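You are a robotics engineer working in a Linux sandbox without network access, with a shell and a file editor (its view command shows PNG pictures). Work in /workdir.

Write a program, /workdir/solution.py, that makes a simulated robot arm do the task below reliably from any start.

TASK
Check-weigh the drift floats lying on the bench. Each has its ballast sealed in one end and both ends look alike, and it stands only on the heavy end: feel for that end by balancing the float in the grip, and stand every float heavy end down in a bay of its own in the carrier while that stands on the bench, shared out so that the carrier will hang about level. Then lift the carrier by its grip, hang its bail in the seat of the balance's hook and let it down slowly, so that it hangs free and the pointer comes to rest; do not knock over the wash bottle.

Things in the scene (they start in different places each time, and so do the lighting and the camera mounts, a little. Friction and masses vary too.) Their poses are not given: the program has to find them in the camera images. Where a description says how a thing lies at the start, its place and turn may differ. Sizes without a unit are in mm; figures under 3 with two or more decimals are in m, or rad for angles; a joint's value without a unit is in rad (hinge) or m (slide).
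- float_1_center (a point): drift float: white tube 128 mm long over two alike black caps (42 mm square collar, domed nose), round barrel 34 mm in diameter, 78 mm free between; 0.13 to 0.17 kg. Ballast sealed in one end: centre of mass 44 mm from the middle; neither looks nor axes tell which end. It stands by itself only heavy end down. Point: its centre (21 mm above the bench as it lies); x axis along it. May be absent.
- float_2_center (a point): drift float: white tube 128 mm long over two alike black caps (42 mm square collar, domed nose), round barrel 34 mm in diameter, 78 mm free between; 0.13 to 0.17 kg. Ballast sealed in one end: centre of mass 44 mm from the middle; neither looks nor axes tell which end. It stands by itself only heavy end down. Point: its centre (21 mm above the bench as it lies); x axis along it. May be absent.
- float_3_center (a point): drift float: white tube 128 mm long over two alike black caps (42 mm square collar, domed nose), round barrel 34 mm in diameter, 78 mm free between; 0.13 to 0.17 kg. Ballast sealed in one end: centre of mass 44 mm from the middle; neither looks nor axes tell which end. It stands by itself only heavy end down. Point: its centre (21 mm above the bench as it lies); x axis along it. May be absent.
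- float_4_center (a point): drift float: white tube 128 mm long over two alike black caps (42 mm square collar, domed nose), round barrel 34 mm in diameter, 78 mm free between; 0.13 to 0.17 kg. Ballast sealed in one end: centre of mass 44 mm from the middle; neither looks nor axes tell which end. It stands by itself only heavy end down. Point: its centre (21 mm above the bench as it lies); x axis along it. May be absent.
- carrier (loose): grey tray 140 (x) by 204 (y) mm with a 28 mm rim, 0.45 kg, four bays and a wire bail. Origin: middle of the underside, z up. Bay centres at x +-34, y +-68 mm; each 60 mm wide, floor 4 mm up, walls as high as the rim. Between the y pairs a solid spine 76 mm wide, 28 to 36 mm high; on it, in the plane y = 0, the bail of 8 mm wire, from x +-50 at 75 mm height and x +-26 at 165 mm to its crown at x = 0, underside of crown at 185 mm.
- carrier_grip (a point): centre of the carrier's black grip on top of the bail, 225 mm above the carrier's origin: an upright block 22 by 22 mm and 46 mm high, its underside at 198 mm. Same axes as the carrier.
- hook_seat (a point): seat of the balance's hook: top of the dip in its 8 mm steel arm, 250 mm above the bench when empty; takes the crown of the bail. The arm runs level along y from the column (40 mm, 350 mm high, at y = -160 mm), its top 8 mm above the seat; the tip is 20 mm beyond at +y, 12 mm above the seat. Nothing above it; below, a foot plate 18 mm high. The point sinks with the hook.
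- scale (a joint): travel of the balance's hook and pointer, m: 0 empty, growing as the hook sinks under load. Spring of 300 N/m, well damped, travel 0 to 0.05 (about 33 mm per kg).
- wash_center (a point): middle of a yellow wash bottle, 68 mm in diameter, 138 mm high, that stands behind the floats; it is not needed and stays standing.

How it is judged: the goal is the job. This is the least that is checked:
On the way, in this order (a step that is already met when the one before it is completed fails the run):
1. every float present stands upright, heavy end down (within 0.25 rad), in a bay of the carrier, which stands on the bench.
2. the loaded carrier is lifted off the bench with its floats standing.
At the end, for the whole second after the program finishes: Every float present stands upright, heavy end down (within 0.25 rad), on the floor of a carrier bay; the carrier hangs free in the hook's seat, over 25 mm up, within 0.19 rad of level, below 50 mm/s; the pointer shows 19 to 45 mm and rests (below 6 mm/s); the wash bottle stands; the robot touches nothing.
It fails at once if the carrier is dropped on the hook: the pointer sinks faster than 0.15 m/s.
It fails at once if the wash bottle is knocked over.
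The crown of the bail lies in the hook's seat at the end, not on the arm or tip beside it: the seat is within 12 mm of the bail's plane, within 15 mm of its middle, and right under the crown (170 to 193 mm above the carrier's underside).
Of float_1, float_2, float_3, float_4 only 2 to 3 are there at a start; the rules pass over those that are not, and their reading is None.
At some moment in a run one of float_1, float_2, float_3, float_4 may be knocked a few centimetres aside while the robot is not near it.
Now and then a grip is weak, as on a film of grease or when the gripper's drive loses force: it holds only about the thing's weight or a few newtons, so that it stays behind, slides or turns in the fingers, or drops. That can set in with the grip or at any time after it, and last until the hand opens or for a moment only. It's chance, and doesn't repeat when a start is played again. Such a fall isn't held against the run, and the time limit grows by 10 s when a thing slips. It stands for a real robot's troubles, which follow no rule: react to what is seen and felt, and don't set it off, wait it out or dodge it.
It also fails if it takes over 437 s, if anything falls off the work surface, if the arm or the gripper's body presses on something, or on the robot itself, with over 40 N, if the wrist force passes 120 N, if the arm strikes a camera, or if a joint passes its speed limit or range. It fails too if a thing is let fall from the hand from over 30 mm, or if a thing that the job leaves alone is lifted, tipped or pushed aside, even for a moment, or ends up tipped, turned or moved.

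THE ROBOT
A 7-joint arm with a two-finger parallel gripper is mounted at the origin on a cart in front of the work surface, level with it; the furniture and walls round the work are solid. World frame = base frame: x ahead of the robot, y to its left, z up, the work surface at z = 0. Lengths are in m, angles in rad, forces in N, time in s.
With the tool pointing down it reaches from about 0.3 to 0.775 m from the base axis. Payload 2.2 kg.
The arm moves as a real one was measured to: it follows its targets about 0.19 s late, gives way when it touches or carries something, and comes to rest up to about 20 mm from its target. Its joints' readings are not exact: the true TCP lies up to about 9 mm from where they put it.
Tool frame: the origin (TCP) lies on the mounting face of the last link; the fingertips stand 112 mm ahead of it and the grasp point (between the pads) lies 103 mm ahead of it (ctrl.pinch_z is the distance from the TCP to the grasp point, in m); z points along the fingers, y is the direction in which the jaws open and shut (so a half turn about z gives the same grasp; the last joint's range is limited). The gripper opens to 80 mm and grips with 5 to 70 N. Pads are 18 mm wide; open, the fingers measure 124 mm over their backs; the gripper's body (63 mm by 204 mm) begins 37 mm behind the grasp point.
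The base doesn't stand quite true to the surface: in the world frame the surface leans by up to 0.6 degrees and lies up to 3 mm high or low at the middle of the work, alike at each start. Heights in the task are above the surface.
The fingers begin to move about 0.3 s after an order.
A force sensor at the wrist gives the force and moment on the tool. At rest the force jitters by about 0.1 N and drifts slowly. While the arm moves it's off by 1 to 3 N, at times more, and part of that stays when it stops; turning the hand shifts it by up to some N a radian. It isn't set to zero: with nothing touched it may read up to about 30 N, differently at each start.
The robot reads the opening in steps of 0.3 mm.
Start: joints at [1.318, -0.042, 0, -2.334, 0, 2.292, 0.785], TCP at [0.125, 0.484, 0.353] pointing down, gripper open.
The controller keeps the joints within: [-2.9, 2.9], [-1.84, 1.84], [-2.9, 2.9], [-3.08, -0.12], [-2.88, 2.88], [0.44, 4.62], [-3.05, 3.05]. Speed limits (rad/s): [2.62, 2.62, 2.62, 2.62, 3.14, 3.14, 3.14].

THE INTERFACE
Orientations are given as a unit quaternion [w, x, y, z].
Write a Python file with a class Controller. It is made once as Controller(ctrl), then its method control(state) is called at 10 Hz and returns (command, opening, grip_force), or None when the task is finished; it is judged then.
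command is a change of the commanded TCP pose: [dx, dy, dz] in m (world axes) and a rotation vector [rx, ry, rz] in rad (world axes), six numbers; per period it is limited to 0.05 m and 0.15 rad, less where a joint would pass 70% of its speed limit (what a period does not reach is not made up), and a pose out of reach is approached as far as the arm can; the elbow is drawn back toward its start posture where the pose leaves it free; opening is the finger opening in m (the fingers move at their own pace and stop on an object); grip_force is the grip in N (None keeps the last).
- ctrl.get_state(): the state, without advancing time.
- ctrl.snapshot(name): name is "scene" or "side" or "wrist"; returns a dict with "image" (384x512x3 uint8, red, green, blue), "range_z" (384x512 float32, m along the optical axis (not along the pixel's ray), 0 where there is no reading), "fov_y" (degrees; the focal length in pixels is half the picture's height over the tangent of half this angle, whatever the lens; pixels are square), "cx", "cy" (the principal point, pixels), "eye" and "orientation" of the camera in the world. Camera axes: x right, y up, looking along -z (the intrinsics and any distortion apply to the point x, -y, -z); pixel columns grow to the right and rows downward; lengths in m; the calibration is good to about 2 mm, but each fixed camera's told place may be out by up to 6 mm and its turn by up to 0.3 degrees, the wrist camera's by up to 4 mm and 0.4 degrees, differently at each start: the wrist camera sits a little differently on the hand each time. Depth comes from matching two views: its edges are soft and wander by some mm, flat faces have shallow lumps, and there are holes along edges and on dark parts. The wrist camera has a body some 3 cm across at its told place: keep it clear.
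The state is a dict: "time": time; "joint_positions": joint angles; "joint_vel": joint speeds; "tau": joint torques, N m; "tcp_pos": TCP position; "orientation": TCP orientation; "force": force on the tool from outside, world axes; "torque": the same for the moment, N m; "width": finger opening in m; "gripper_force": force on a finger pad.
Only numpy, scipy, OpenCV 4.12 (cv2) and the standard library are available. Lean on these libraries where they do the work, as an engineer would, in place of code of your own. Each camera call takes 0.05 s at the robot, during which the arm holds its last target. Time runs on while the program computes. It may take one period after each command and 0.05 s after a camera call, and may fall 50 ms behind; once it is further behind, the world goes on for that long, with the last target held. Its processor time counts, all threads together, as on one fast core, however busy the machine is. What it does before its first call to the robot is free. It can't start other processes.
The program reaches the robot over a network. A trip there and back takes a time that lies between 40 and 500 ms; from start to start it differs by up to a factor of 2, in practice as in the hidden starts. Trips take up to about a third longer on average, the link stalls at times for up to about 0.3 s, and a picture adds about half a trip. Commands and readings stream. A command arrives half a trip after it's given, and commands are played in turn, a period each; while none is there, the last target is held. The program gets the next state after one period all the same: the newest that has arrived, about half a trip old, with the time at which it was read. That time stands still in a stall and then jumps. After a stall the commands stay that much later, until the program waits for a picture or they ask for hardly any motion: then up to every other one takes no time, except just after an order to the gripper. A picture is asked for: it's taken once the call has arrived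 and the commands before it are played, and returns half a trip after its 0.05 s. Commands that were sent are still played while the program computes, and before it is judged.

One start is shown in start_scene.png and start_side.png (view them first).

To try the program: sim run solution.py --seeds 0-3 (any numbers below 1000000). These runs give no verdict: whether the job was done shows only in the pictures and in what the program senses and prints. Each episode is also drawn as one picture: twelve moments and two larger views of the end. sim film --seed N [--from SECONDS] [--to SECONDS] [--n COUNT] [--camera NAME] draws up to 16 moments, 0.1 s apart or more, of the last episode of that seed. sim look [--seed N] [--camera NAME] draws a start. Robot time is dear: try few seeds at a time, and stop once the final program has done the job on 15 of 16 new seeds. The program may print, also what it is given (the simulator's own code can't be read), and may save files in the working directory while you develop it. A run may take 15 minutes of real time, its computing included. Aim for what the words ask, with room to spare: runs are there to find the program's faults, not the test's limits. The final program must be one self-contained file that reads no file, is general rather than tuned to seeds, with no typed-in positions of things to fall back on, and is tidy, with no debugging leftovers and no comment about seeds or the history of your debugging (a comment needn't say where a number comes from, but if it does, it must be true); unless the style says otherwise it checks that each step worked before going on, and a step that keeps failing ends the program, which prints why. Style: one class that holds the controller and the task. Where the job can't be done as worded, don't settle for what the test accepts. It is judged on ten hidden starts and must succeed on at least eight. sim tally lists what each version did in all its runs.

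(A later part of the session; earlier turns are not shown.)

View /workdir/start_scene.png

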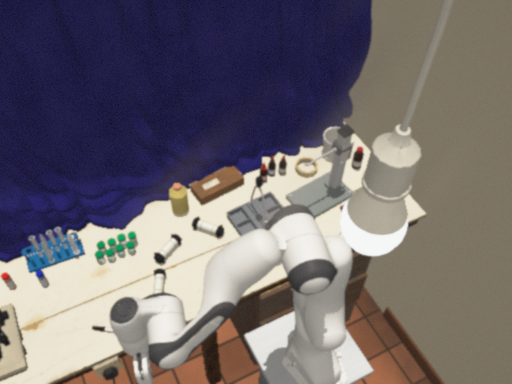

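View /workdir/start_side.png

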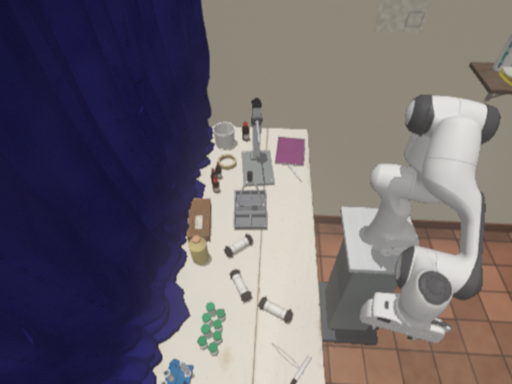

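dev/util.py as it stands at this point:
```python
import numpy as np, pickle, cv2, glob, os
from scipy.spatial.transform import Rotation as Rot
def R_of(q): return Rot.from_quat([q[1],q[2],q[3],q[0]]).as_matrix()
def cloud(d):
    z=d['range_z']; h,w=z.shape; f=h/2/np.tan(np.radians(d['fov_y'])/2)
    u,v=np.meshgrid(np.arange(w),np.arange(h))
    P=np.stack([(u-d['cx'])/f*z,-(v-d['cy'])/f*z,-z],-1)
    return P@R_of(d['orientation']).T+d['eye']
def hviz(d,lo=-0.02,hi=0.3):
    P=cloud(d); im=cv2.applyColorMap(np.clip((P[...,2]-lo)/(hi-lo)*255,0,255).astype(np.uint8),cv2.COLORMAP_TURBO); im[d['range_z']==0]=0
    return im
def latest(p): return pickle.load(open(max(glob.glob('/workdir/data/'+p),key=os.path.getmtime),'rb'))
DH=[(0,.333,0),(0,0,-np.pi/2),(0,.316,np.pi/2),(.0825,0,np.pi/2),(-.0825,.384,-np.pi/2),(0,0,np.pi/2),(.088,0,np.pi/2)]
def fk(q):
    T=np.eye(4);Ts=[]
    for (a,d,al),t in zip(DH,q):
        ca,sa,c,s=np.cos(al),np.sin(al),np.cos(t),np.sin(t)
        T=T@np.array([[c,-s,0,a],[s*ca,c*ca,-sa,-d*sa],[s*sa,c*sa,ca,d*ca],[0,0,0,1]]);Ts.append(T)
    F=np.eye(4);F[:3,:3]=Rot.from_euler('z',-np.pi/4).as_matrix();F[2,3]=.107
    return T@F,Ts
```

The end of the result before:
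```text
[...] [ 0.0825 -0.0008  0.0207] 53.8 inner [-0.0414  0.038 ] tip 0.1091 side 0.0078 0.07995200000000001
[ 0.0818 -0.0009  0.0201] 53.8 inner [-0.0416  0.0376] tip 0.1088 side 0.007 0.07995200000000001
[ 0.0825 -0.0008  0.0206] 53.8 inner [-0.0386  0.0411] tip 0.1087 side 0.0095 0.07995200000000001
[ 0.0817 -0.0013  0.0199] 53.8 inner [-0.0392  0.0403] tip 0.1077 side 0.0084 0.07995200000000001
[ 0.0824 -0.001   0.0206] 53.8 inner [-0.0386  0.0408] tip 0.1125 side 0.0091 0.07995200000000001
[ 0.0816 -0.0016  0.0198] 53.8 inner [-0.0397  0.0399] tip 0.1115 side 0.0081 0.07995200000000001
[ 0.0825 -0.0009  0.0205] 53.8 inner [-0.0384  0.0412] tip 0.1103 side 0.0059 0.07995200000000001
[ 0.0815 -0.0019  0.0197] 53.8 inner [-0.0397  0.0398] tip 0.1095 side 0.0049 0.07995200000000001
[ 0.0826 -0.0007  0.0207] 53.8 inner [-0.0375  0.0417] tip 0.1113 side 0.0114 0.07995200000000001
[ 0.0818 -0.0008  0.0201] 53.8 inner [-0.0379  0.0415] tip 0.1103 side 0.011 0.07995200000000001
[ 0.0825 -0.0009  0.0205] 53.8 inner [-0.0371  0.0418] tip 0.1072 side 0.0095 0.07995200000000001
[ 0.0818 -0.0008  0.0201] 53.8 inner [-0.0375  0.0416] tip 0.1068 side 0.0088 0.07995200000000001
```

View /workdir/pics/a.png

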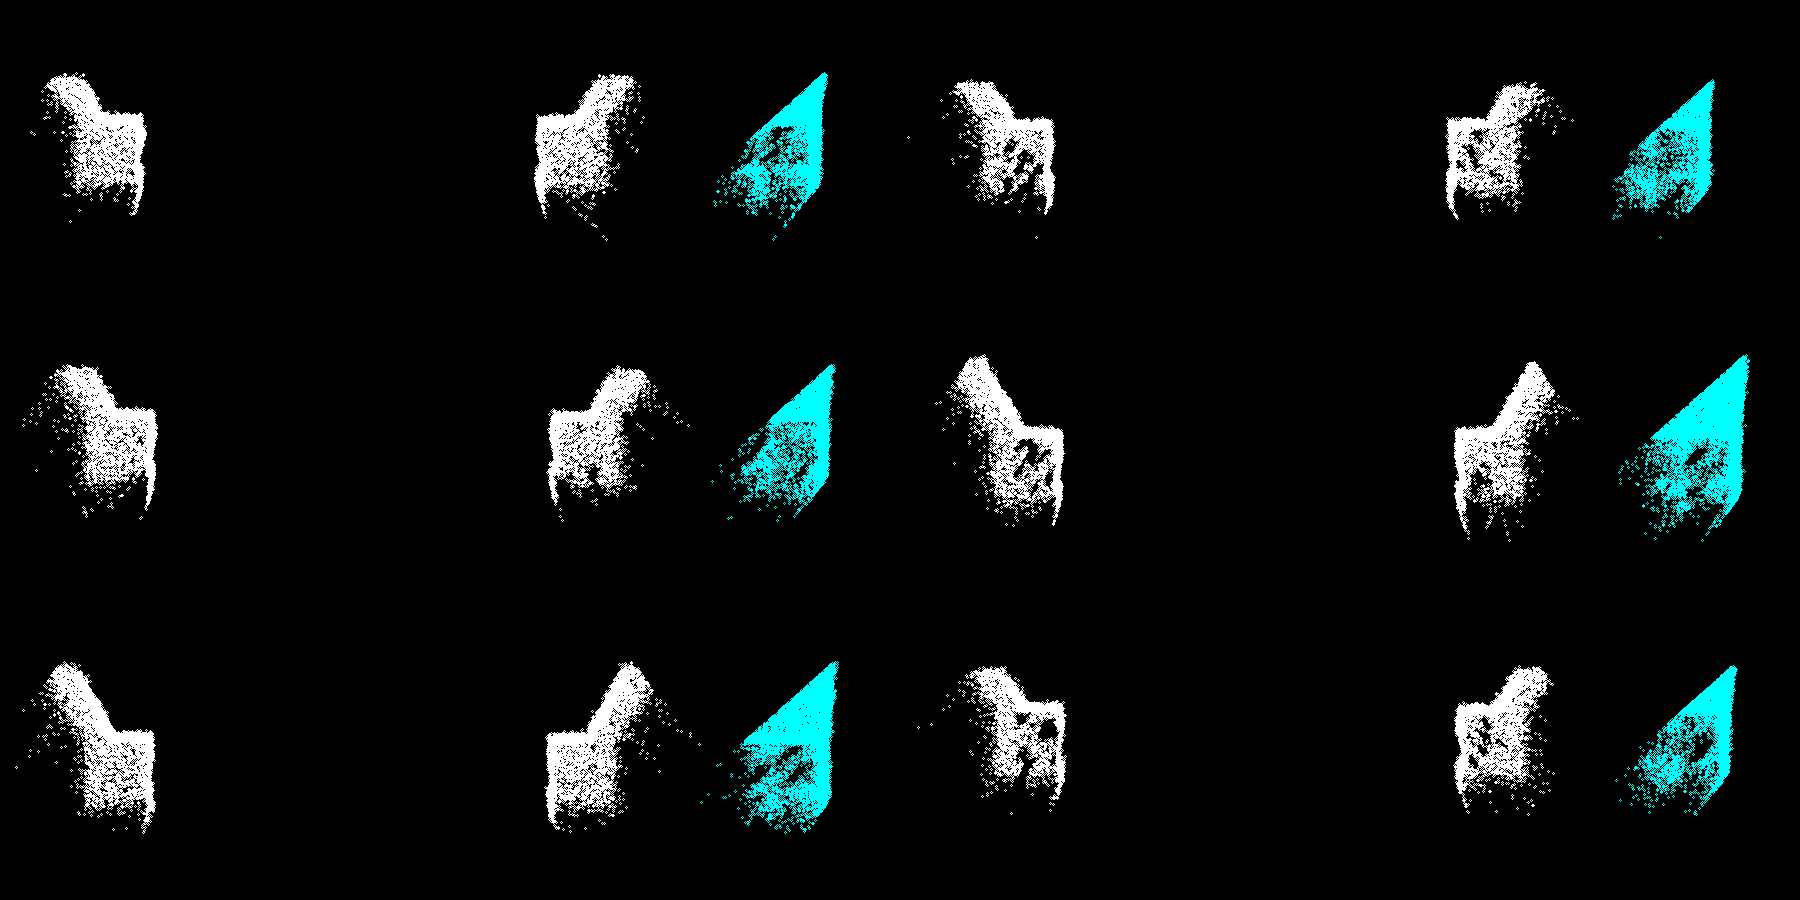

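```bash
cd /workdir/dev; cat > v7.py <<'EOF'
from util import *
from scipy.optimize import least_squares
np.set_printoptions(suppress=True,precision=3,linewidth=200)
def ori(yaw,pitch): return Rot.from_euler('ZY',[yaw,-pitch]).as_matrix()@np.diag([1.,-1,-1])
log,snaps=latest('e3*')
q0=np.array([1.318,-0.042,0,-2.334,0,2.292,0.785])
def jac(q):
    T,Ts=fk(q); return T,np.array([np.r_[np.cross(t[:3,2],T[:3,3]-t[:3,3]),t[:3,2]] for t in Ts]).T
for i in range(10,len(log)-6,12):
    q=log[i][0]['joint_positions']; q2=log[i+5][0]['joint_positions']; dt=log[i+5][0]['time']-log[i][0]['time']
    T,J=jac((q+q2)/2); u,s,vt=np.linalg.svd(J); n=vt[-1]*np.sign(vt[-1][0])
    print('%5.1f'%log[i][0]['time'],q,n,'v %.3f'%(n@(q2-q)/dt),'q3term %.3f'%(-n[2]*q[2]),'all %.3f'%(n@(q0-q)),'smin %.3f'%s[-1])
EOF
python3 v7.py
cat > v8.py <<'EOF'
from util import *
from scipy.optimize import least_squares
log,snaps=latest('e3*')
im=np.zeros((800,1500,3),np.uint8)
for k,si in enumerate((13,16)):
    d=snaps[si][1]; P=cloud(d); m=(d['range_z']>.13)&(P[...,2]>.008)&(P[...,2]<.05)&(np.hypot(P[...,0]-.53,P[...,1]-.17)<.075)
    Q=P[m]; C=d['image'][m]; B=Q[(C.mean(1)>90)&(Q[:,2]>.022)]
    def fr(x,Q):
        e=np.array([np.cos(x[2]),np.sin(x[2]),0]); D=Q-[x[0],x[1],x[3]]; a=D@e; return a,np.linalg.norm(D-a[:,None]*e,axis=1)
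    r=least_squares(lambda x:np.r_[fr(x,B)[1]-x[4],fr(x,B)[0].mean()],[.53,.17,-.5,.02,.017],loss='soft_l1',f_scale=.001); print(r.x)
    a,rr=fr(r.x,Q)
    for aa,r_,c in zip(a,rr,C): im[int(np.clip(390-r_*1e4,0,399))+400*k,int(np.clip(750+aa*1e4,0,1499))]=(0,0,255) if c.mean()<50 else (255,255,255)
    for x in range(0,1500,50): cv2.line(im,(x,385+400*k),(x,395+400*k),(0,255,0))
    for y in (170,210): cv2.line(im,(0,390-y+400*k),(1500,390-y+400*k),(0,90,0))
z=np.hstack([cv2.resize(snaps[13][1]['image'][100:384,50:300,::-1],(750,852)),cv2.resize(snaps[16][1]['image'][30:384,100:350,::-1],(750,852))])
z=(255*(z/255.)**.5).astype(np.uint8)
cv2.imwrite('/workdir/pics/a.png',np.vstack([im,z]))
EOF
python3 v8.py
```

View /workdir/pics/a.png

```text
  0.8 [ 1.303 -0.033 -0.017 -2.347 -0.     2.318  0.766] [ 0.706 -0.002 -0.705  0.    -0.048 -0.     0.035] v -0.013 q3term -0.012 all -0.000 smin 0.226
  2.0 [ 1.073 -0.071 -0.25  -2.506  0.142  2.608  0.203] [ 0.704 -0.008 -0.707 -0.003 -0.053  0.007  0.038] v -0.122 q3term -0.177 all 0.022 smin 0.170
  3.2 [ 0.765  0.142 -0.281 -2.329  0.639  2.663 -0.526] [ 0.688  0.03  -0.69   0.019  0.177 -0.059 -0.119] v -0.183 q3term -0.194 all -0.066 smin 0.172
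  5.1 [ 0.616  0.157 -0.139 -2.308  0.646  2.661 -0.539] [ 0.679  0.021 -0.68   0.025  0.22  -0.076 -0.147] v -0.115 q3term -0.095 all 0.069 smin 0.175
  6.3 [ 0.372  0.407  0.005 -2.29   0.926  2.976 -0.5  ] [ 0.556  0.008 -0.532  0.074  0.502 -0.166 -0.351] v -0.171 q3term 0.003 all -0.281 smin 0.110
  8.2 [ 0.253  0.43   0.115 -2.28   0.783  3.018 -0.358] [ 0.527  0.019 -0.486  0.058  0.559 -0.12  -0.395] v -0.165 q3term 0.056 all -0.197 smin 0.167
  9.3 [ 0.548  0.559 -0.218 -2.006  0.217  2.568  0.239] [ 0.544  0.062 -0.542  0.019  0.529 -0.054 -0.351] v -0.138 q3term -0.118 all -0.034 smin 0.197
 10.6 [ 0.469  0.559 -0.141 -1.983  0.136  2.533  0.309] [ 0.552  0.04  -0.555  0.012  0.517 -0.034 -0.342] v -0.089 q3term -0.078 all 0.138 smin 0.195
 11.8 [ 0.419  0.559 -0.091 -1.981  0.087  2.533  0.342] [ 0.553  0.026 -0.555  0.008  0.517 -0.022 -0.342] v -0.053 q3term -0.050 all 0.237 smin 0.195
 13.7 [ 0.386  0.559 -0.058 -1.98   0.056  2.533  0.362] [ 0.553  0.017 -0.554  0.005  0.519 -0.015 -0.344] v -0.025 q3term -0.032 all 0.300 smin 0.195
 14.8 [ 0.368  0.643 -0.039 -1.965  0.046  2.579  0.37 ] [ 0.512  0.012 -0.497  0.005  0.584 -0.013 -0.387] v -0.018 q3term -0.019 all 0.273 smin 0.193
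 16.0 [ 0.358  0.673 -0.029 -1.951  0.036  2.595  0.377] [ 0.498  0.009 -0.479  0.004  0.602 -0.01  -0.4  ] v -0.011 q3term -0.014 all 0.274 smin 0.193
 17.3 [ 0.353  0.686 -0.023 -1.951  0.029  2.636  0.381] [ 0.49   0.008 -0.468  0.003  0.612 -0.008 -0.408] v -0.006 q3term -0.011 all 0.275 smin 0.193
 18.5 [ 0.349  0.686 -0.02  -1.95   0.026  2.636  0.383] [ 0.49   0.006 -0.468  0.003  0.612 -0.007 -0.408] v -0.002 q3term -0.009 all 0.282 smin 0.193
 20.4 [ 0.347  0.686 -0.018 -1.95   0.023  2.636  0.385] [ 0.49   0.006 -0.468  0.003  0.612 -0.007 -0.408] v -0.002 q3term -0.008 all 0.286 smin 0.193
 21.6 [ 0.346  0.686 -0.017 -1.95   0.022  2.636  0.385] [ 0.49   0.006 -0.468  0.002  0.612 -0.006 -0.408] v -0.001 q3term -0.008 all 0.289 smin 0.193
 22.8 [ 0.346  0.686 -0.016 -1.95   0.021  2.636  0.386] [ 0.49   0.005 -0.468  0.002  0.612 -0.006 -0.408] v -0.000 q3term -0.008 all 0.290 smin 0.193
 24.6 [ 0.345  0.682 -0.016 -1.944  0.021  2.636  0.386] [ 0.493  0.005 -0.475  0.002  0.607 -0.006 -0.404] v -0.001 q3term -0.008 all 0.296 smin 0.192
 25.9 [ 0.345  0.662 -0.016 -1.944  0.02   2.636  0.387] [ 0.496  0.005 -0.48   0.002  0.602 -0.006 -0.401] v -0.000 q3term -0.008 all 0.301 smin 0.192
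 27.8 [ 0.345  0.662 -0.015 -1.944  0.02   2.636  0.387] [ 0.495  0.005 -0.478  0.002  0.604 -0.006 -0.402] v -0.001 q3term -0.007 all 0.300 smin 0.192
 28.9 [ 0.345  0.688 -0.015 -1.946  0.02   2.636  0.387] [ 0.489  0.005 -0.468  0.002  0.613 -0.006 -0.408] v -0.000 q3term -0.007 all 0.292 smin 0.192
 30.1 [ 0.345  0.688 -0.015 -1.946  0.02   2.636  0.387] [ 0.489  0.005 -0.468  0.002  0.613 -0.006 -0.408] v -0.000 q3term -0.007 all 0.292 smin 0.192
 31.3 [ 0.345  0.688 -0.015 -1.946  0.02   2.636  0.387] [ 0.489  0.005 -0.468  0.002  0.613 -0.006 -0.408] v -0.000 q3term -0.007 all 0.292 smin 0.192
 32.5 [ 0.345  0.688 -0.015 -1.946  0.02   2.636  0.387] [ 0.492  0.005 -0.473  0.001  0.609 -0.003 -0.404] v -0.026 q3term -0.007 all 0.295 smin 0.192
 33.7 [ 0.414  0.851 -0.054 -1.549 -0.068  2.04   0.486] [ 0.488  0.022 -0.625 -0.007  0.534  0.026 -0.292] v 0.000 q3term -0.034 all 0.349 smin 0.133
 35.0 [ 0.431  0.984 -0.066 -1.322 -0.084  1.84   0.496] [ 0.464  0.025 -0.641 -0.009  0.541  0.032 -0.281] v -0.003 q3term -0.042 all 0.331 smin 0.118
 36.1 [ 0.444  0.988 -0.076 -1.309 -0.1    1.799  0.505] [ 0.464  0.027 -0.643 -0.009  0.539  0.035 -0.28 ] v 0.000 q3term -0.049 all 0.331 smin 0.117
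 38.7 [ 0.444  0.989 -0.076 -1.308 -0.1    1.799  0.505] [ 0.464  0.027 -0.643 -0.009  0.539  0.035 -0.28 ] v 0.000 q3term -0.049 all 0.331 smin 0.117
 39.9 [ 0.444  0.989 -0.076 -1.308 -0.1    1.799  0.505] [ 0.464  0.027 -0.643 -0.009  0.539  0.035 -0.28 ] v 0.000 q3term -0.049 all 0.331 smin 0.117
 41.8 [ 0.444  0.989 -0.077 -1.306 -0.101  1.797  0.505] [ 0.472  0.028 -0.656 -0.01   0.519  0.036 -0.275] v -0.008 q3term -0.050 all 0.336 smin 0.118
 43.0 [ 0.446  0.788 -0.085 -1.416 -0.115  1.704  0.505] [ 0.514  0.029 -0.684 -0.01   0.445  0.038 -0.261] v -0.000 q3term -0.058 all 0.376 smin 0.131
 44.8 [ 0.446  0.788 -0.085 -1.417 -0.116  1.704  0.505] [ 0.515  0.029 -0.683 -0.01   0.444  0.038 -0.261] v 0.000 q3term -0.058 all 0.377 smin 0.131
 46.0 [ 0.408  0.571 -0.092 -1.781 -0.075  2.081  0.546] [ 0.611  0.024 -0.634 -0.003  0.394  0.01  -0.263] v -0.030 q3term -0.058 all 0.453 smin 0.195
 47.2 [ 0.308  0.201 -0.094 -2.692  0.082  3.467  0.679] [ 0.613  0.011 -0.677 -0.009 -0.273 -0.014  0.301] v -0.010 q3term -0.063 all 0.620 smin 0.143
 48.4 [ 0.307  0.434 -0.094 -2.859  0.207  4.31   0.799] [ 0.664  0.021 -0.67  -0.016 -0.108 -0.049  0.308] v 0.001 q3term -0.063 all 0.706 smin 0.168
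 49.6 [ 0.307  0.449 -0.091 -2.859  0.207  4.347  0.857] [ 0.665  0.021 -0.668 -0.016 -0.097 -0.051  0.315] v 0.003 q3term -0.061 all 0.694 smin 0.169
 52.2 [ 0.307  0.455 -0.091 -2.859  0.185  4.352  0.87 ] [ 0.665  0.022 -0.667 -0.015 -0.098 -0.046  0.318] v 0.000 q3term -0.061 all 0.677 smin 0.170
 53.4 [ 0.307  0.455 -0.091 -2.859  0.185  4.352  0.87 ] [ 0.661  0.024 -0.665 -0.015 -0.098 -0.046  0.329] v 0.011 q3term -0.061 all 0.672 smin 0.176
 54.6 [ 0.307  0.541 -0.103 -2.715  0.175  4.312  0.871] [ 0.646  0.03  -0.656 -0.016 -0.1   -0.049  0.373] v 0.001 q3term -0.068 all 0.645 smin 0.197
 55.8 [ 0.3    0.541 -0.112 -2.7    0.164  4.279  0.871] [ 0.641  0.033 -0.656 -0.016 -0.113 -0.045  0.378] v 0.000 q3term -0.073 all 0.631 smin 0.198
 57.7 [ 0.3    0.541 -0.112 -2.7    0.164  4.276  0.871] [ 0.642  0.027 -0.656 -0.018 -0.112 -0.053  0.376] v -0.006 q3term -0.073 all 0.650 smin 0.198
 58.9 [ 0.582  0.534 -0.028 -2.717  0.504  4.276  0.871] [ 0.657  0.006 -0.649 -0.042 -0.084 -0.138  0.344] v 0.152 q3term -0.018 all 0.732 smin 0.182
 60.0 [ 0.702  0.533 -0.146 -2.727  0.506  4.261  0.921] [ 0.654  0.043 -0.644 -0.043 -0.096 -0.14   0.355] v 0.115 q3term -0.094 all 0.543 smin 0.177
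 61.2 [ 0.773  0.649 -0.215 -2.704  0.477  4.266  1.03 ] [ 0.637  0.079 -0.607 -0.049 -0.104 -0.157  0.426] v 0.109 q3term -0.130 all 0.400 smin 0.186
 62.5 [ 0.84   0.721 -0.278 -2.678  0.463  4.28   1.102] [ 0.629  0.109 -0.591 -0.051 -0.102 -0.163  0.451] v 0.065 q3term -0.164 all 0.264 smin 0.190
 63.7 [ 0.895  0.748 -0.32  -2.678  0.461  4.296  1.144] [ 0.625  0.129 -0.581 -0.052 -0.099 -0.168  0.462] v 0.046 q3term -0.186 all 0.174 smin 0.190
 64.8 [ 0.925  0.76  -0.345 -2.678  0.461  4.296  1.168] [ 0.621  0.141 -0.573 -0.053 -0.1   -0.171  0.473] v 0.032 q3term -0.198 all 0.124 smin 0.190
 66.0 [ 0.941  0.806 -0.355 -2.66   0.461  4.296  1.201] [ 0.615  0.151 -0.559 -0.056 -0.099 -0.178  0.492] v 0.029 q3term -0.199 all 0.085 smin 0.194
 67.3 [ 0.954  0.856 -0.364 -2.637  0.461  4.303  1.234] [ 0.61   0.161 -0.543 -0.058 -0.092 -0.185  0.51 ] v 0.027 q3term -0.198 all 0.047 smin 0.199
 68.5 [ 0.967  0.896 -0.373 -2.619  0.461  4.308  1.262] [ 0.607  0.17  -0.533 -0.059 -0.088 -0.189  0.521] v 0.019 q3term -0.199 all 0.011 smin 0.202
 70.4 [ 0.981  0.902 -0.385 -2.619  0.461  4.308  1.274] [ 0.605  0.176 -0.53  -0.06  -0.088 -0.19   0.524] v 0.008 q3term -0.204 all -0.015 smin 0.202
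 72.3 [ 0.989  0.905 -0.391 -2.619  0.461  4.308  1.28 ] [ 0.604  0.18  -0.529 -0.06  -0.088 -0.191  0.525] v 0.008 q3term -0.207 all -0.030 smin 0.202
 73.5 [ 1.111  0.707 -0.428 -2.813  0.507  4.325  1.269] [ 0.636  0.167 -0.574 -0.053 -0.108 -0.183  0.436] v -0.008 q3term -0.246 all -0.049 smin 0.160
 75.3 [ 1.119  0.668 -0.436 -2.841  0.509  4.311  1.255] [ 0.628  0.144 -0.613 -0.049 -0.183 -0.15   0.387] v -0.015 q3term -0.267 all -0.057 smin 0.137
 76.5 [ 1.293  0.045 -0.585 -2.639  1.741  3.521 -0.317] [ 0.699  0.025 -0.707  0.016  0.076 -0.034 -0.066] v -0.260 q3term -0.414 all -0.556 smin 0.044
 79.1 [ 0.967  0.056 -0.306 -2.522  2.046  3.508 -0.683] [ 0.701  0.009 -0.709  0.011  0.052 -0.016 -0.049] v -0.180 q3term -0.217 all -0.127 smin 0.045
 80.3 [ 0.855 -0.233 -0.562 -2.481  2.028  3.519 -1.113] [ 0.577 -0.147 -0.476 -0.097 -0.457  0.164  0.416] v 0.243 q3term -0.268 all 1.473 smin 0.061
 82.1 [ 1.041 -0.348 -0.774 -2.453  1.961  3.593 -1.167] [ 0.565 -0.226 -0.446 -0.093 -0.466  0.241  0.382] v 0.089 q3term -0.346 all 1.077 smin 0.072
 83.3 [ 0.784 -0.458 -0.888 -2.629  1.265  3.43  -0.79 ] [ 0.206 -0.11  -0.076  0.149  0.668  0.097 -0.68 ] v -0.654 q3term -0.068 all -1.986 smin 0.063
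 84.5 [ 0.851 -0.779 -1.39  -2.586  0.588  3.359 -0.67 ] [ 0.046 -0.053  0.113  0.087  0.736  0.01  -0.658] v -0.109 q3term 0.157 all -1.240 smin 0.133
 86.4 [ 0.854 -0.706 -1.407 -2.555  0.488  3.258 -0.522] [ 0.017 -0.183 -0.099 -0.072 -0.77   0.09   0.592] v 0.052 q3term -0.139 all 0.793 smin 0.097
[ 0.51708253  0.17759423 -0.43710861  0.01835731  0.01702025]
[ 0.52173327  0.17156675 -0.43967242  0.01996547  0.01610974]
```

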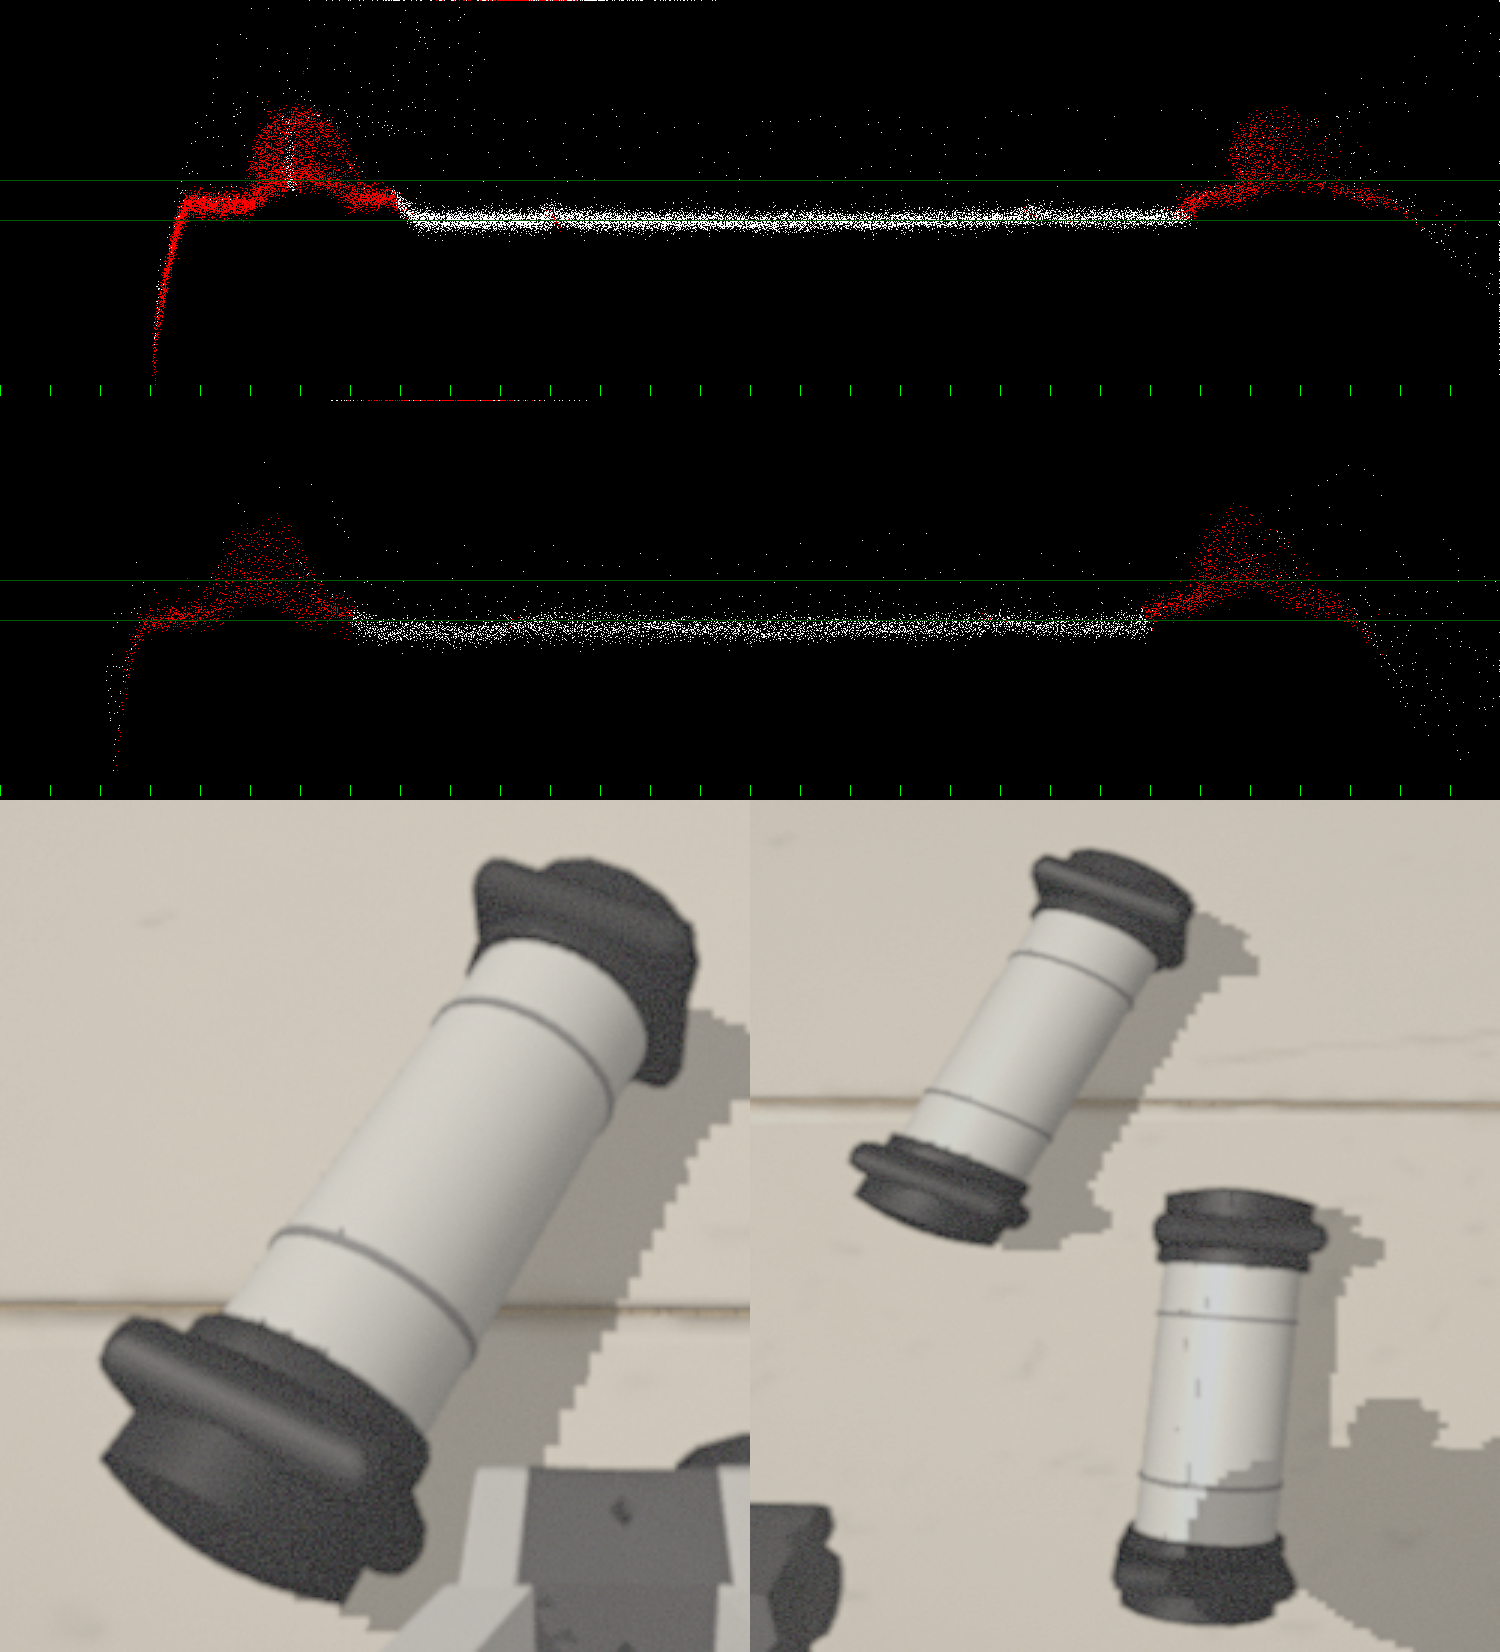

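```bash
cd /workdir/dev; cat > v9.py <<'EOF'
from util import *
np.set_printoptions(suppress=True,precision=3,linewidth=200)
log,snaps=latest('e3*')
for i in range(90,290,4):
    L=log[i:i+4]; m=lambda k:np.mean([l[0][k] for l in L],0)
    print('%5.1f'%L[0][0]['time'],'z %.4f'%(m('tcp_pos')[2]-.1034),m('force'),m('torque'),'tau',m('tau')[3:],'v',np.abs(m('joint_vel')).max().round(3),'%.4f'%L[0][0]['width'])
print(np.std([l[0]['torque'] for l in log[175:205]],0),np.std([l[0]['tau'] for l in log[175:205]],0),np.std([l[0]['joint_vel'] for l in log[175:205]],0))
EOF
python3 v9.py
```

```text
 10.2 z 0.0784 [ -0.752  -4.063 -12.294] [ 0.17   0.099 -0.047] tau [19.265 -0.271  1.454  0.427] v 0.064 0.0800
 10.6 z 0.0784 [ -0.757  -3.733 -12.625] [ 0.173  0.099 -0.044] tau [19.495 -0.26   1.502  0.441] v 0.053 0.0800
 10.9 z 0.0780 [ -0.737  -3.874 -12.456] [ 0.172  0.096 -0.043] tau [19.425 -0.263  1.513  0.441] v 0.046 0.0800
 11.3 z 0.0775 [ -0.807  -3.953 -12.425] [ 0.172  0.093 -0.05 ] tau [19.464 -0.255  1.551  0.441] v 0.037 0.0800
 11.8 z 0.0772 [ -0.748  -3.962 -12.393] [ 0.173  0.09  -0.044] tau [19.479 -0.261  1.588  0.441] v 0.03 0.0800
 12.1 z 0.0773 [ -0.72   -3.988 -12.49 ] [ 0.173  0.093 -0.041] tau [19.467 -0.258  1.691  0.443] v 0.026 0.0800
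 13.3 z 0.0772 [ -0.925  -3.88  -12.411] [ 0.177  0.09  -0.045] tau [19.475 -0.256  1.705  0.446] v 0.0 0.0800
 13.7 z 0.0771 [ -0.754  -3.847 -12.34 ] [ 0.173  0.089 -0.048] tau [19.047 -0.257  1.755  0.438] v 0.013 0.0800
 14.1 z 0.0697 [ -0.577  -3.794 -11.881] [ 0.16   0.078 -0.054] tau [18.85  -0.27   2.588  0.429] v 0.07 0.0800
 14.5 z 0.0489 [ -1.312  -3.527 -11.978] [ 0.164  0.082 -0.056] tau [18.776 -0.295  2.918  0.428] v 0.128 0.0800
 14.8 z 0.0288 [ -1.334  -3.936 -12.364] [ 0.169  0.075 -0.063] tau [18.441 -0.31   2.933  0.426] v 0.083 0.0800
 15.3 z 0.0228 [ -1.166  -3.729 -12.363] [ 0.175  0.075 -0.062] tau [18.233 -0.324  2.9    0.43 ] v 0.009 0.0800
 15.6 z 0.0229 [ -1.144  -3.853 -12.177] [ 0.171  0.078 -0.06 ] tau [18.213 -0.319  2.894  0.427] v 0.008 0.0800
 16.0 z 0.0226 [ -1.046  -3.909 -12.103] [ 0.172  0.089 -0.064] tau [17.951 -0.324  2.936  0.423] v 0.085 0.0800
 16.4 z 0.0192 [ -1.006  -3.974 -12.381] [ 0.169  0.105 -0.054] tau [18.121 -0.319  2.972  0.431] v 0.024 0.0800
 16.8 z 0.0187 [ -0.925  -3.918 -12.444] [ 0.169  0.117 -0.066] tau [18.068 -0.332  2.975  0.429] v 0.005 0.0800
 17.3 z 0.0188 [ -1.077  -3.824 -12.452] [ 0.169  0.117 -0.06 ] tau [18.078 -0.333  2.997  0.424] v 0.005 0.0800
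 17.7 z 0.0188 [ -1.054  -3.85  -12.546] [ 0.167  0.113 -0.06 ] tau [18.082 -0.33   2.996  0.425] v 0.003 0.0800
 18.1 z 0.0188 [ -1.119  -3.909 -12.376] [ 0.159  0.116 -0.056] tau [18.059 -0.331  2.996  0.423] v 0.003 0.0800
 18.5 z 0.0188 [ -1.038  -3.885 -12.519] [ 0.161  0.113 -0.058] tau [18.018 -0.33   2.992  0.428] v 0.002 0.0800
 19.5 z 0.0188 [ -1.048  -3.801 -12.454] [ 0.163  0.12  -0.059] tau [18.023 -0.337  2.989  0.428] v 0.0 0.0800
 19.9 z 0.0188 [ -1.01   -4.003 -12.323] [ 0.161  0.116 -0.055] tau [18.021 -0.331  2.993  0.426] v 0.002 0.0800
 20.4 z 0.0188 [ -1.04   -3.877 -12.438] [ 0.166  0.12  -0.064] tau [18.02  -0.334  2.994  0.423] v 0.002 0.0800
 20.8 z 0.0188 [ -1.079  -3.949 -12.36 ] [ 0.16   0.12  -0.064] tau [18.018 -0.334  2.994  0.422] v 0.001 0.0800
 21.2 z 0.0188 [ -1.1    -3.889 -12.474] [ 0.162  0.114 -0.063] tau [18.024 -0.33   2.994  0.424] v 0.001 0.0578
 21.6 z 0.0188 [ -0.993  -3.912 -12.461] [ 0.164  0.116 -0.062] tau [18.022 -0.329  2.995  0.427] v 0.001 0.0167
 21.9 z 0.0188 [ -1.021  -3.955 -12.494] [ 0.161  0.112 -0.064] tau [18.018 -0.329  2.992  0.424] v 0.001 0.0006
 22.3 z 0.0188 [ -1.056  -3.835 -12.418] [ 0.165  0.117 -0.063] tau [18.023 -0.335  2.993  0.422] v 0.001 0.0006
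 22.8 z 0.0188 [ -1.195  -3.939 -12.424] [ 0.161  0.123 -0.065] tau [18.022 -0.334  2.993  0.425] v 0.0 0.0006
 23.9 z 0.0188 [ -1.256  -3.926 -12.452] [ 0.154  0.12  -0.06 ] tau [18.073 -0.33   2.983  0.427] v 0.001 0.0006
 24.2 z 0.0202 [ -1.048  -3.982 -12.277] [ 0.164  0.13  -0.057] tau [18.232 -0.318  2.712  0.423] v 0.016 0.0006
 24.6 z 0.0281 [ -1.019  -3.85  -12.775] [ 0.157  0.149 -0.06 ] tau [17.802 -0.325  1.934  0.424] v 0.046 0.0006
 25.1 z 0.0351 [ -1.171  -3.868 -12.671] [ 0.144  0.163 -0.067] tau [17.406 -0.317  1.579  0.427] v 0.012 0.0006
 25.4 z 0.0357 [ -1.133  -3.978 -12.621] [ 0.147  0.163 -0.067] tau [17.465 -0.318  1.601  0.423] v 0.001 0.0006
 25.9 z 0.0357 [ -0.96   -3.863 -12.605] [ 0.145  0.166 -0.062] tau [17.463 -0.314  1.597  0.42 ] v 0.001 0.0006
 26.3 z 0.0357 [ -0.897  -3.943 -12.652] [ 0.144  0.166 -0.065] tau [17.462 -0.318  1.599  0.417] v 0.0 0.0006
 27.3 z 0.0357 [ -1.055  -3.963 -12.599] [ 0.15   0.167 -0.065] tau [17.421 -0.319  1.6    0.418] v 0.0 0.0006
 27.8 z 0.0354 [ -1.096  -3.858 -12.638] [ 0.149  0.156 -0.06 ] tau [16.824 -0.319  1.691  0.421] v 0.007 0.0006
 28.1 z 0.0286 [ -0.774  -4.135 -12.191] [ 0.158  0.124 -0.05 ] tau [17.158 -0.311  2.416  0.43 ] v 0.047 0.0006
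 28.5 z 0.0199 [ -0.508  -3.733 -12.39 ] [ 0.168  0.101 -0.046] tau [17.72  -0.311  2.909  0.43 ] v 0.013 0.0006
 28.9 z 0.0191 [ -0.815  -3.847 -12.313] [ 0.173  0.097 -0.046] tau [17.67  -0.313  2.895  0.431] v 0.0 0.0006
 29.3 z 0.0191 [ -0.74   -3.777 -12.198] [ 0.176  0.1   -0.044] tau [17.679 -0.313  2.895  0.43 ] v 0.0 0.0006
 29.7 z 0.0191 [ -0.869  -3.806 -12.436] [ 0.172  0.094 -0.044] tau [17.675 -0.315  2.897  0.428] v 0.0 0.0006
 30.1 z 0.0191 [ -0.65   -3.783 -12.23 ] [ 0.175  0.095 -0.043] tau [17.678 -0.309  2.896  0.429] v 0.001 0.0006
 30.5 z 0.0191 [ -1.034  -3.826 -12.428] [ 0.171  0.102 -0.045] tau [17.675 -0.314  2.897  0.431] v 0.0 0.0006
 30.9 z 0.0191 [ -0.674  -3.978 -12.385] [ 0.17   0.099 -0.04 ] tau [17.675 -0.313  2.9    0.432] v 0.0 0.0185
 31.3 z 0.0191 [ -0.778  -3.831 -12.329] [ 0.174  0.102 -0.042] tau [17.675 -0.312  2.897  0.432] v 0.0 0.0620
 31.7 z 0.0191 [ -0.835  -3.914 -12.311] [ 0.171  0.097 -0.047] tau [17.673 -0.313  2.897  0.428] v 0.0 0.0800
 32.1 z 0.0191 [ -0.778  -3.928 -12.263] [ 0.167  0.098 -0.043] tau [17.677 -0.317  2.896  0.434] v 0.0 0.0800
 32.5 z 0.0191 [ -0.797  -3.792 -12.297] [ 0.177  0.098 -0.043] tau [17.757 -0.317  2.777  0.439] v 0.006 0.0800
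[0.004 0.006 0.005] [0.004 0.004 0.015 0.004 0.005 0.005 0.003] [0.    0.    0.    0.    0.001 0.    0.   ]
```

```bash
cd /workdir/dev; cat > v10.py <<'EOF'
from util import *
log,snaps=latest('e3*')
im=np.zeros((1500,1800,3),np.uint8)
def plot(u,v,o,sc,col):
    x=(o[0]+u*sc).astype(int); y=(o[1]-v*sc).astype(int); m=(x>=0)&(x<1800)&(y>=0)&(y<1500); im[y[m],x[m]]=col
for si,col in((19,(0,255,255)),(20,(255,255,255))):
    d=snaps[si][1]; P=cloud(d); z=d['range_z']; ok=(z>.125)&(cv2.dilate(z,np.ones((3,3)))-cv2.erode(z,np.ones((3,3)))<.008)
    print(np.median(P[ok&(abs(P[...,2])<.008)][:,2]))
    Q=P[(z>.09)&(P[...,2]>.22)&(P[...,1]<-.2)&(P[...,0]>.5)&(P[...,0]<.7)&(ok|(P[...,1]<-.35)|(P[...,2]<.28))]
    plot(-Q[:,1]-.25,Q[:,2]-.25,(50,450),5000,col); plot(-Q[:,1]-.25,Q[:,0]-.56,(50,800),5000,col)
for k in range(0,1800,50): cv2.line(im,(k,445),(k,455),(0,255,0))
cv2.imwrite('/workdir/pics/a.png',im[:1100])
for n,d,s in snaps[1:]:
    if n!='wrist': continue
    P=cloud(d); V=d['image'].max(2); ok=d['range_z']>.125
    b=V[ok&(abs(P[...,2])<.008)]; f=V[ok&(P[...,2]>.03)&(P[...,2]<.045)]
    print(np.percentile(b,[10,50,80]) if len(b) else '',np.percentile(f,[5,15,30,50,70,90]) if len(f) else '')
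EOF
python3 v10.py
```

View /workdir/pics/a.png

```text
-0.0007342216809086421
-2.773930710675554e-05
[144. 151. 153.] [ 18.  25.  68.  95. 148. 161.]
[ 85. 151. 153.] [12. 16. 22. 79. 84. 87.]
[ 72.  75. 133.] 
[ 71.  75. 132.] 
[ 74. 137. 139.] 
[83. 87. 90.] 
[ 83.  87. 159.] 
[114. 213. 217.] [ 21.  24.  32. 113. 134. 230.]
[106. 197. 201.] [ 32.  48.  70. 104. 110. 180.]
[107. 201. 205.] [ 40.  53.  76. 106. 113. 184.]
[100. 164. 167.] [ 17.  21.  26.  48. 140. 173.]
[ 91. 164. 166.] [ 17.  22.  26.  45. 138. 172.]
[ 92. 168. 170.] [ 22.   33.   55.   85.   96.  170.9]
[ 89. 159. 162.] [ 16.  21.  32. 114. 159. 172.]
[ 89. 159. 162.] [ 16.  21.  32. 113. 158. 172.]
[118. 213. 215.] [ 38.  47.  72. 114. 120. 177.]
[134. 237. 239.] [ 55.  62.  87. 138. 148. 166.]
[108. 193. 196.] [ 37.    54.65  71.   101.   108.   134.  ]
```

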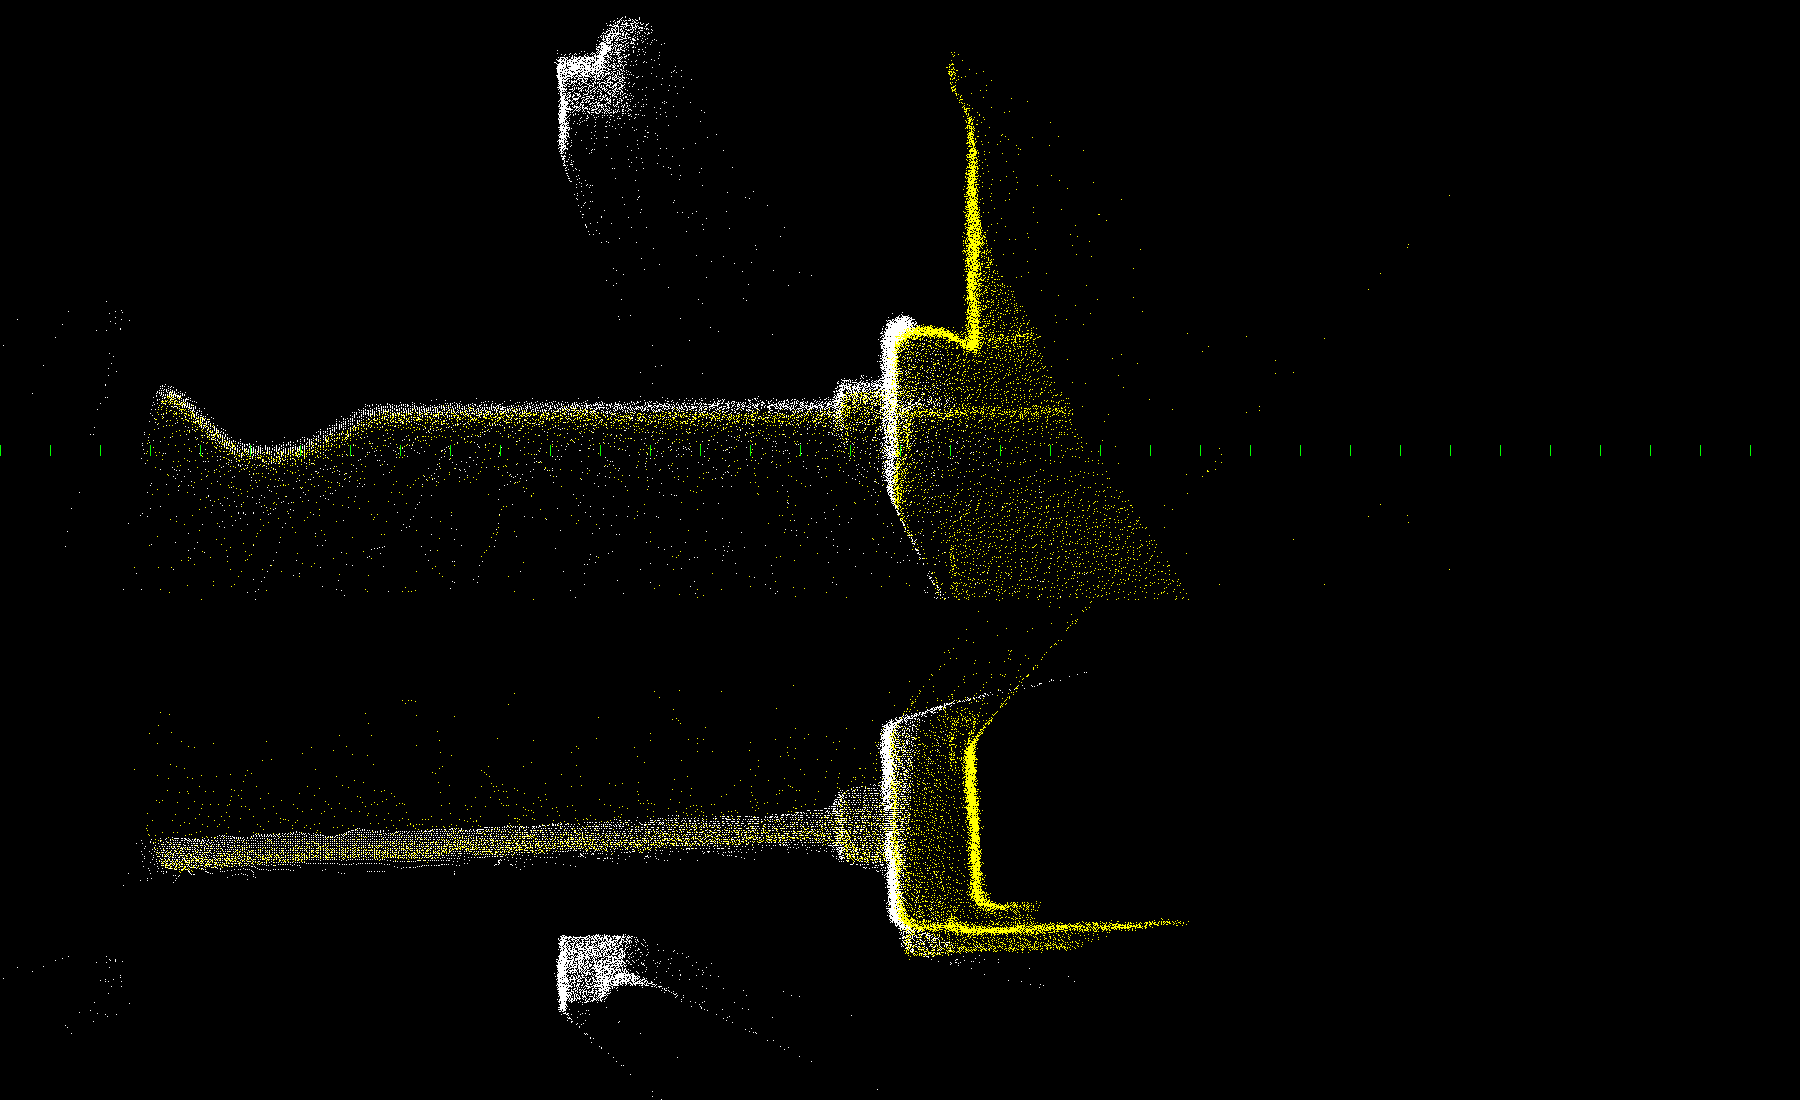

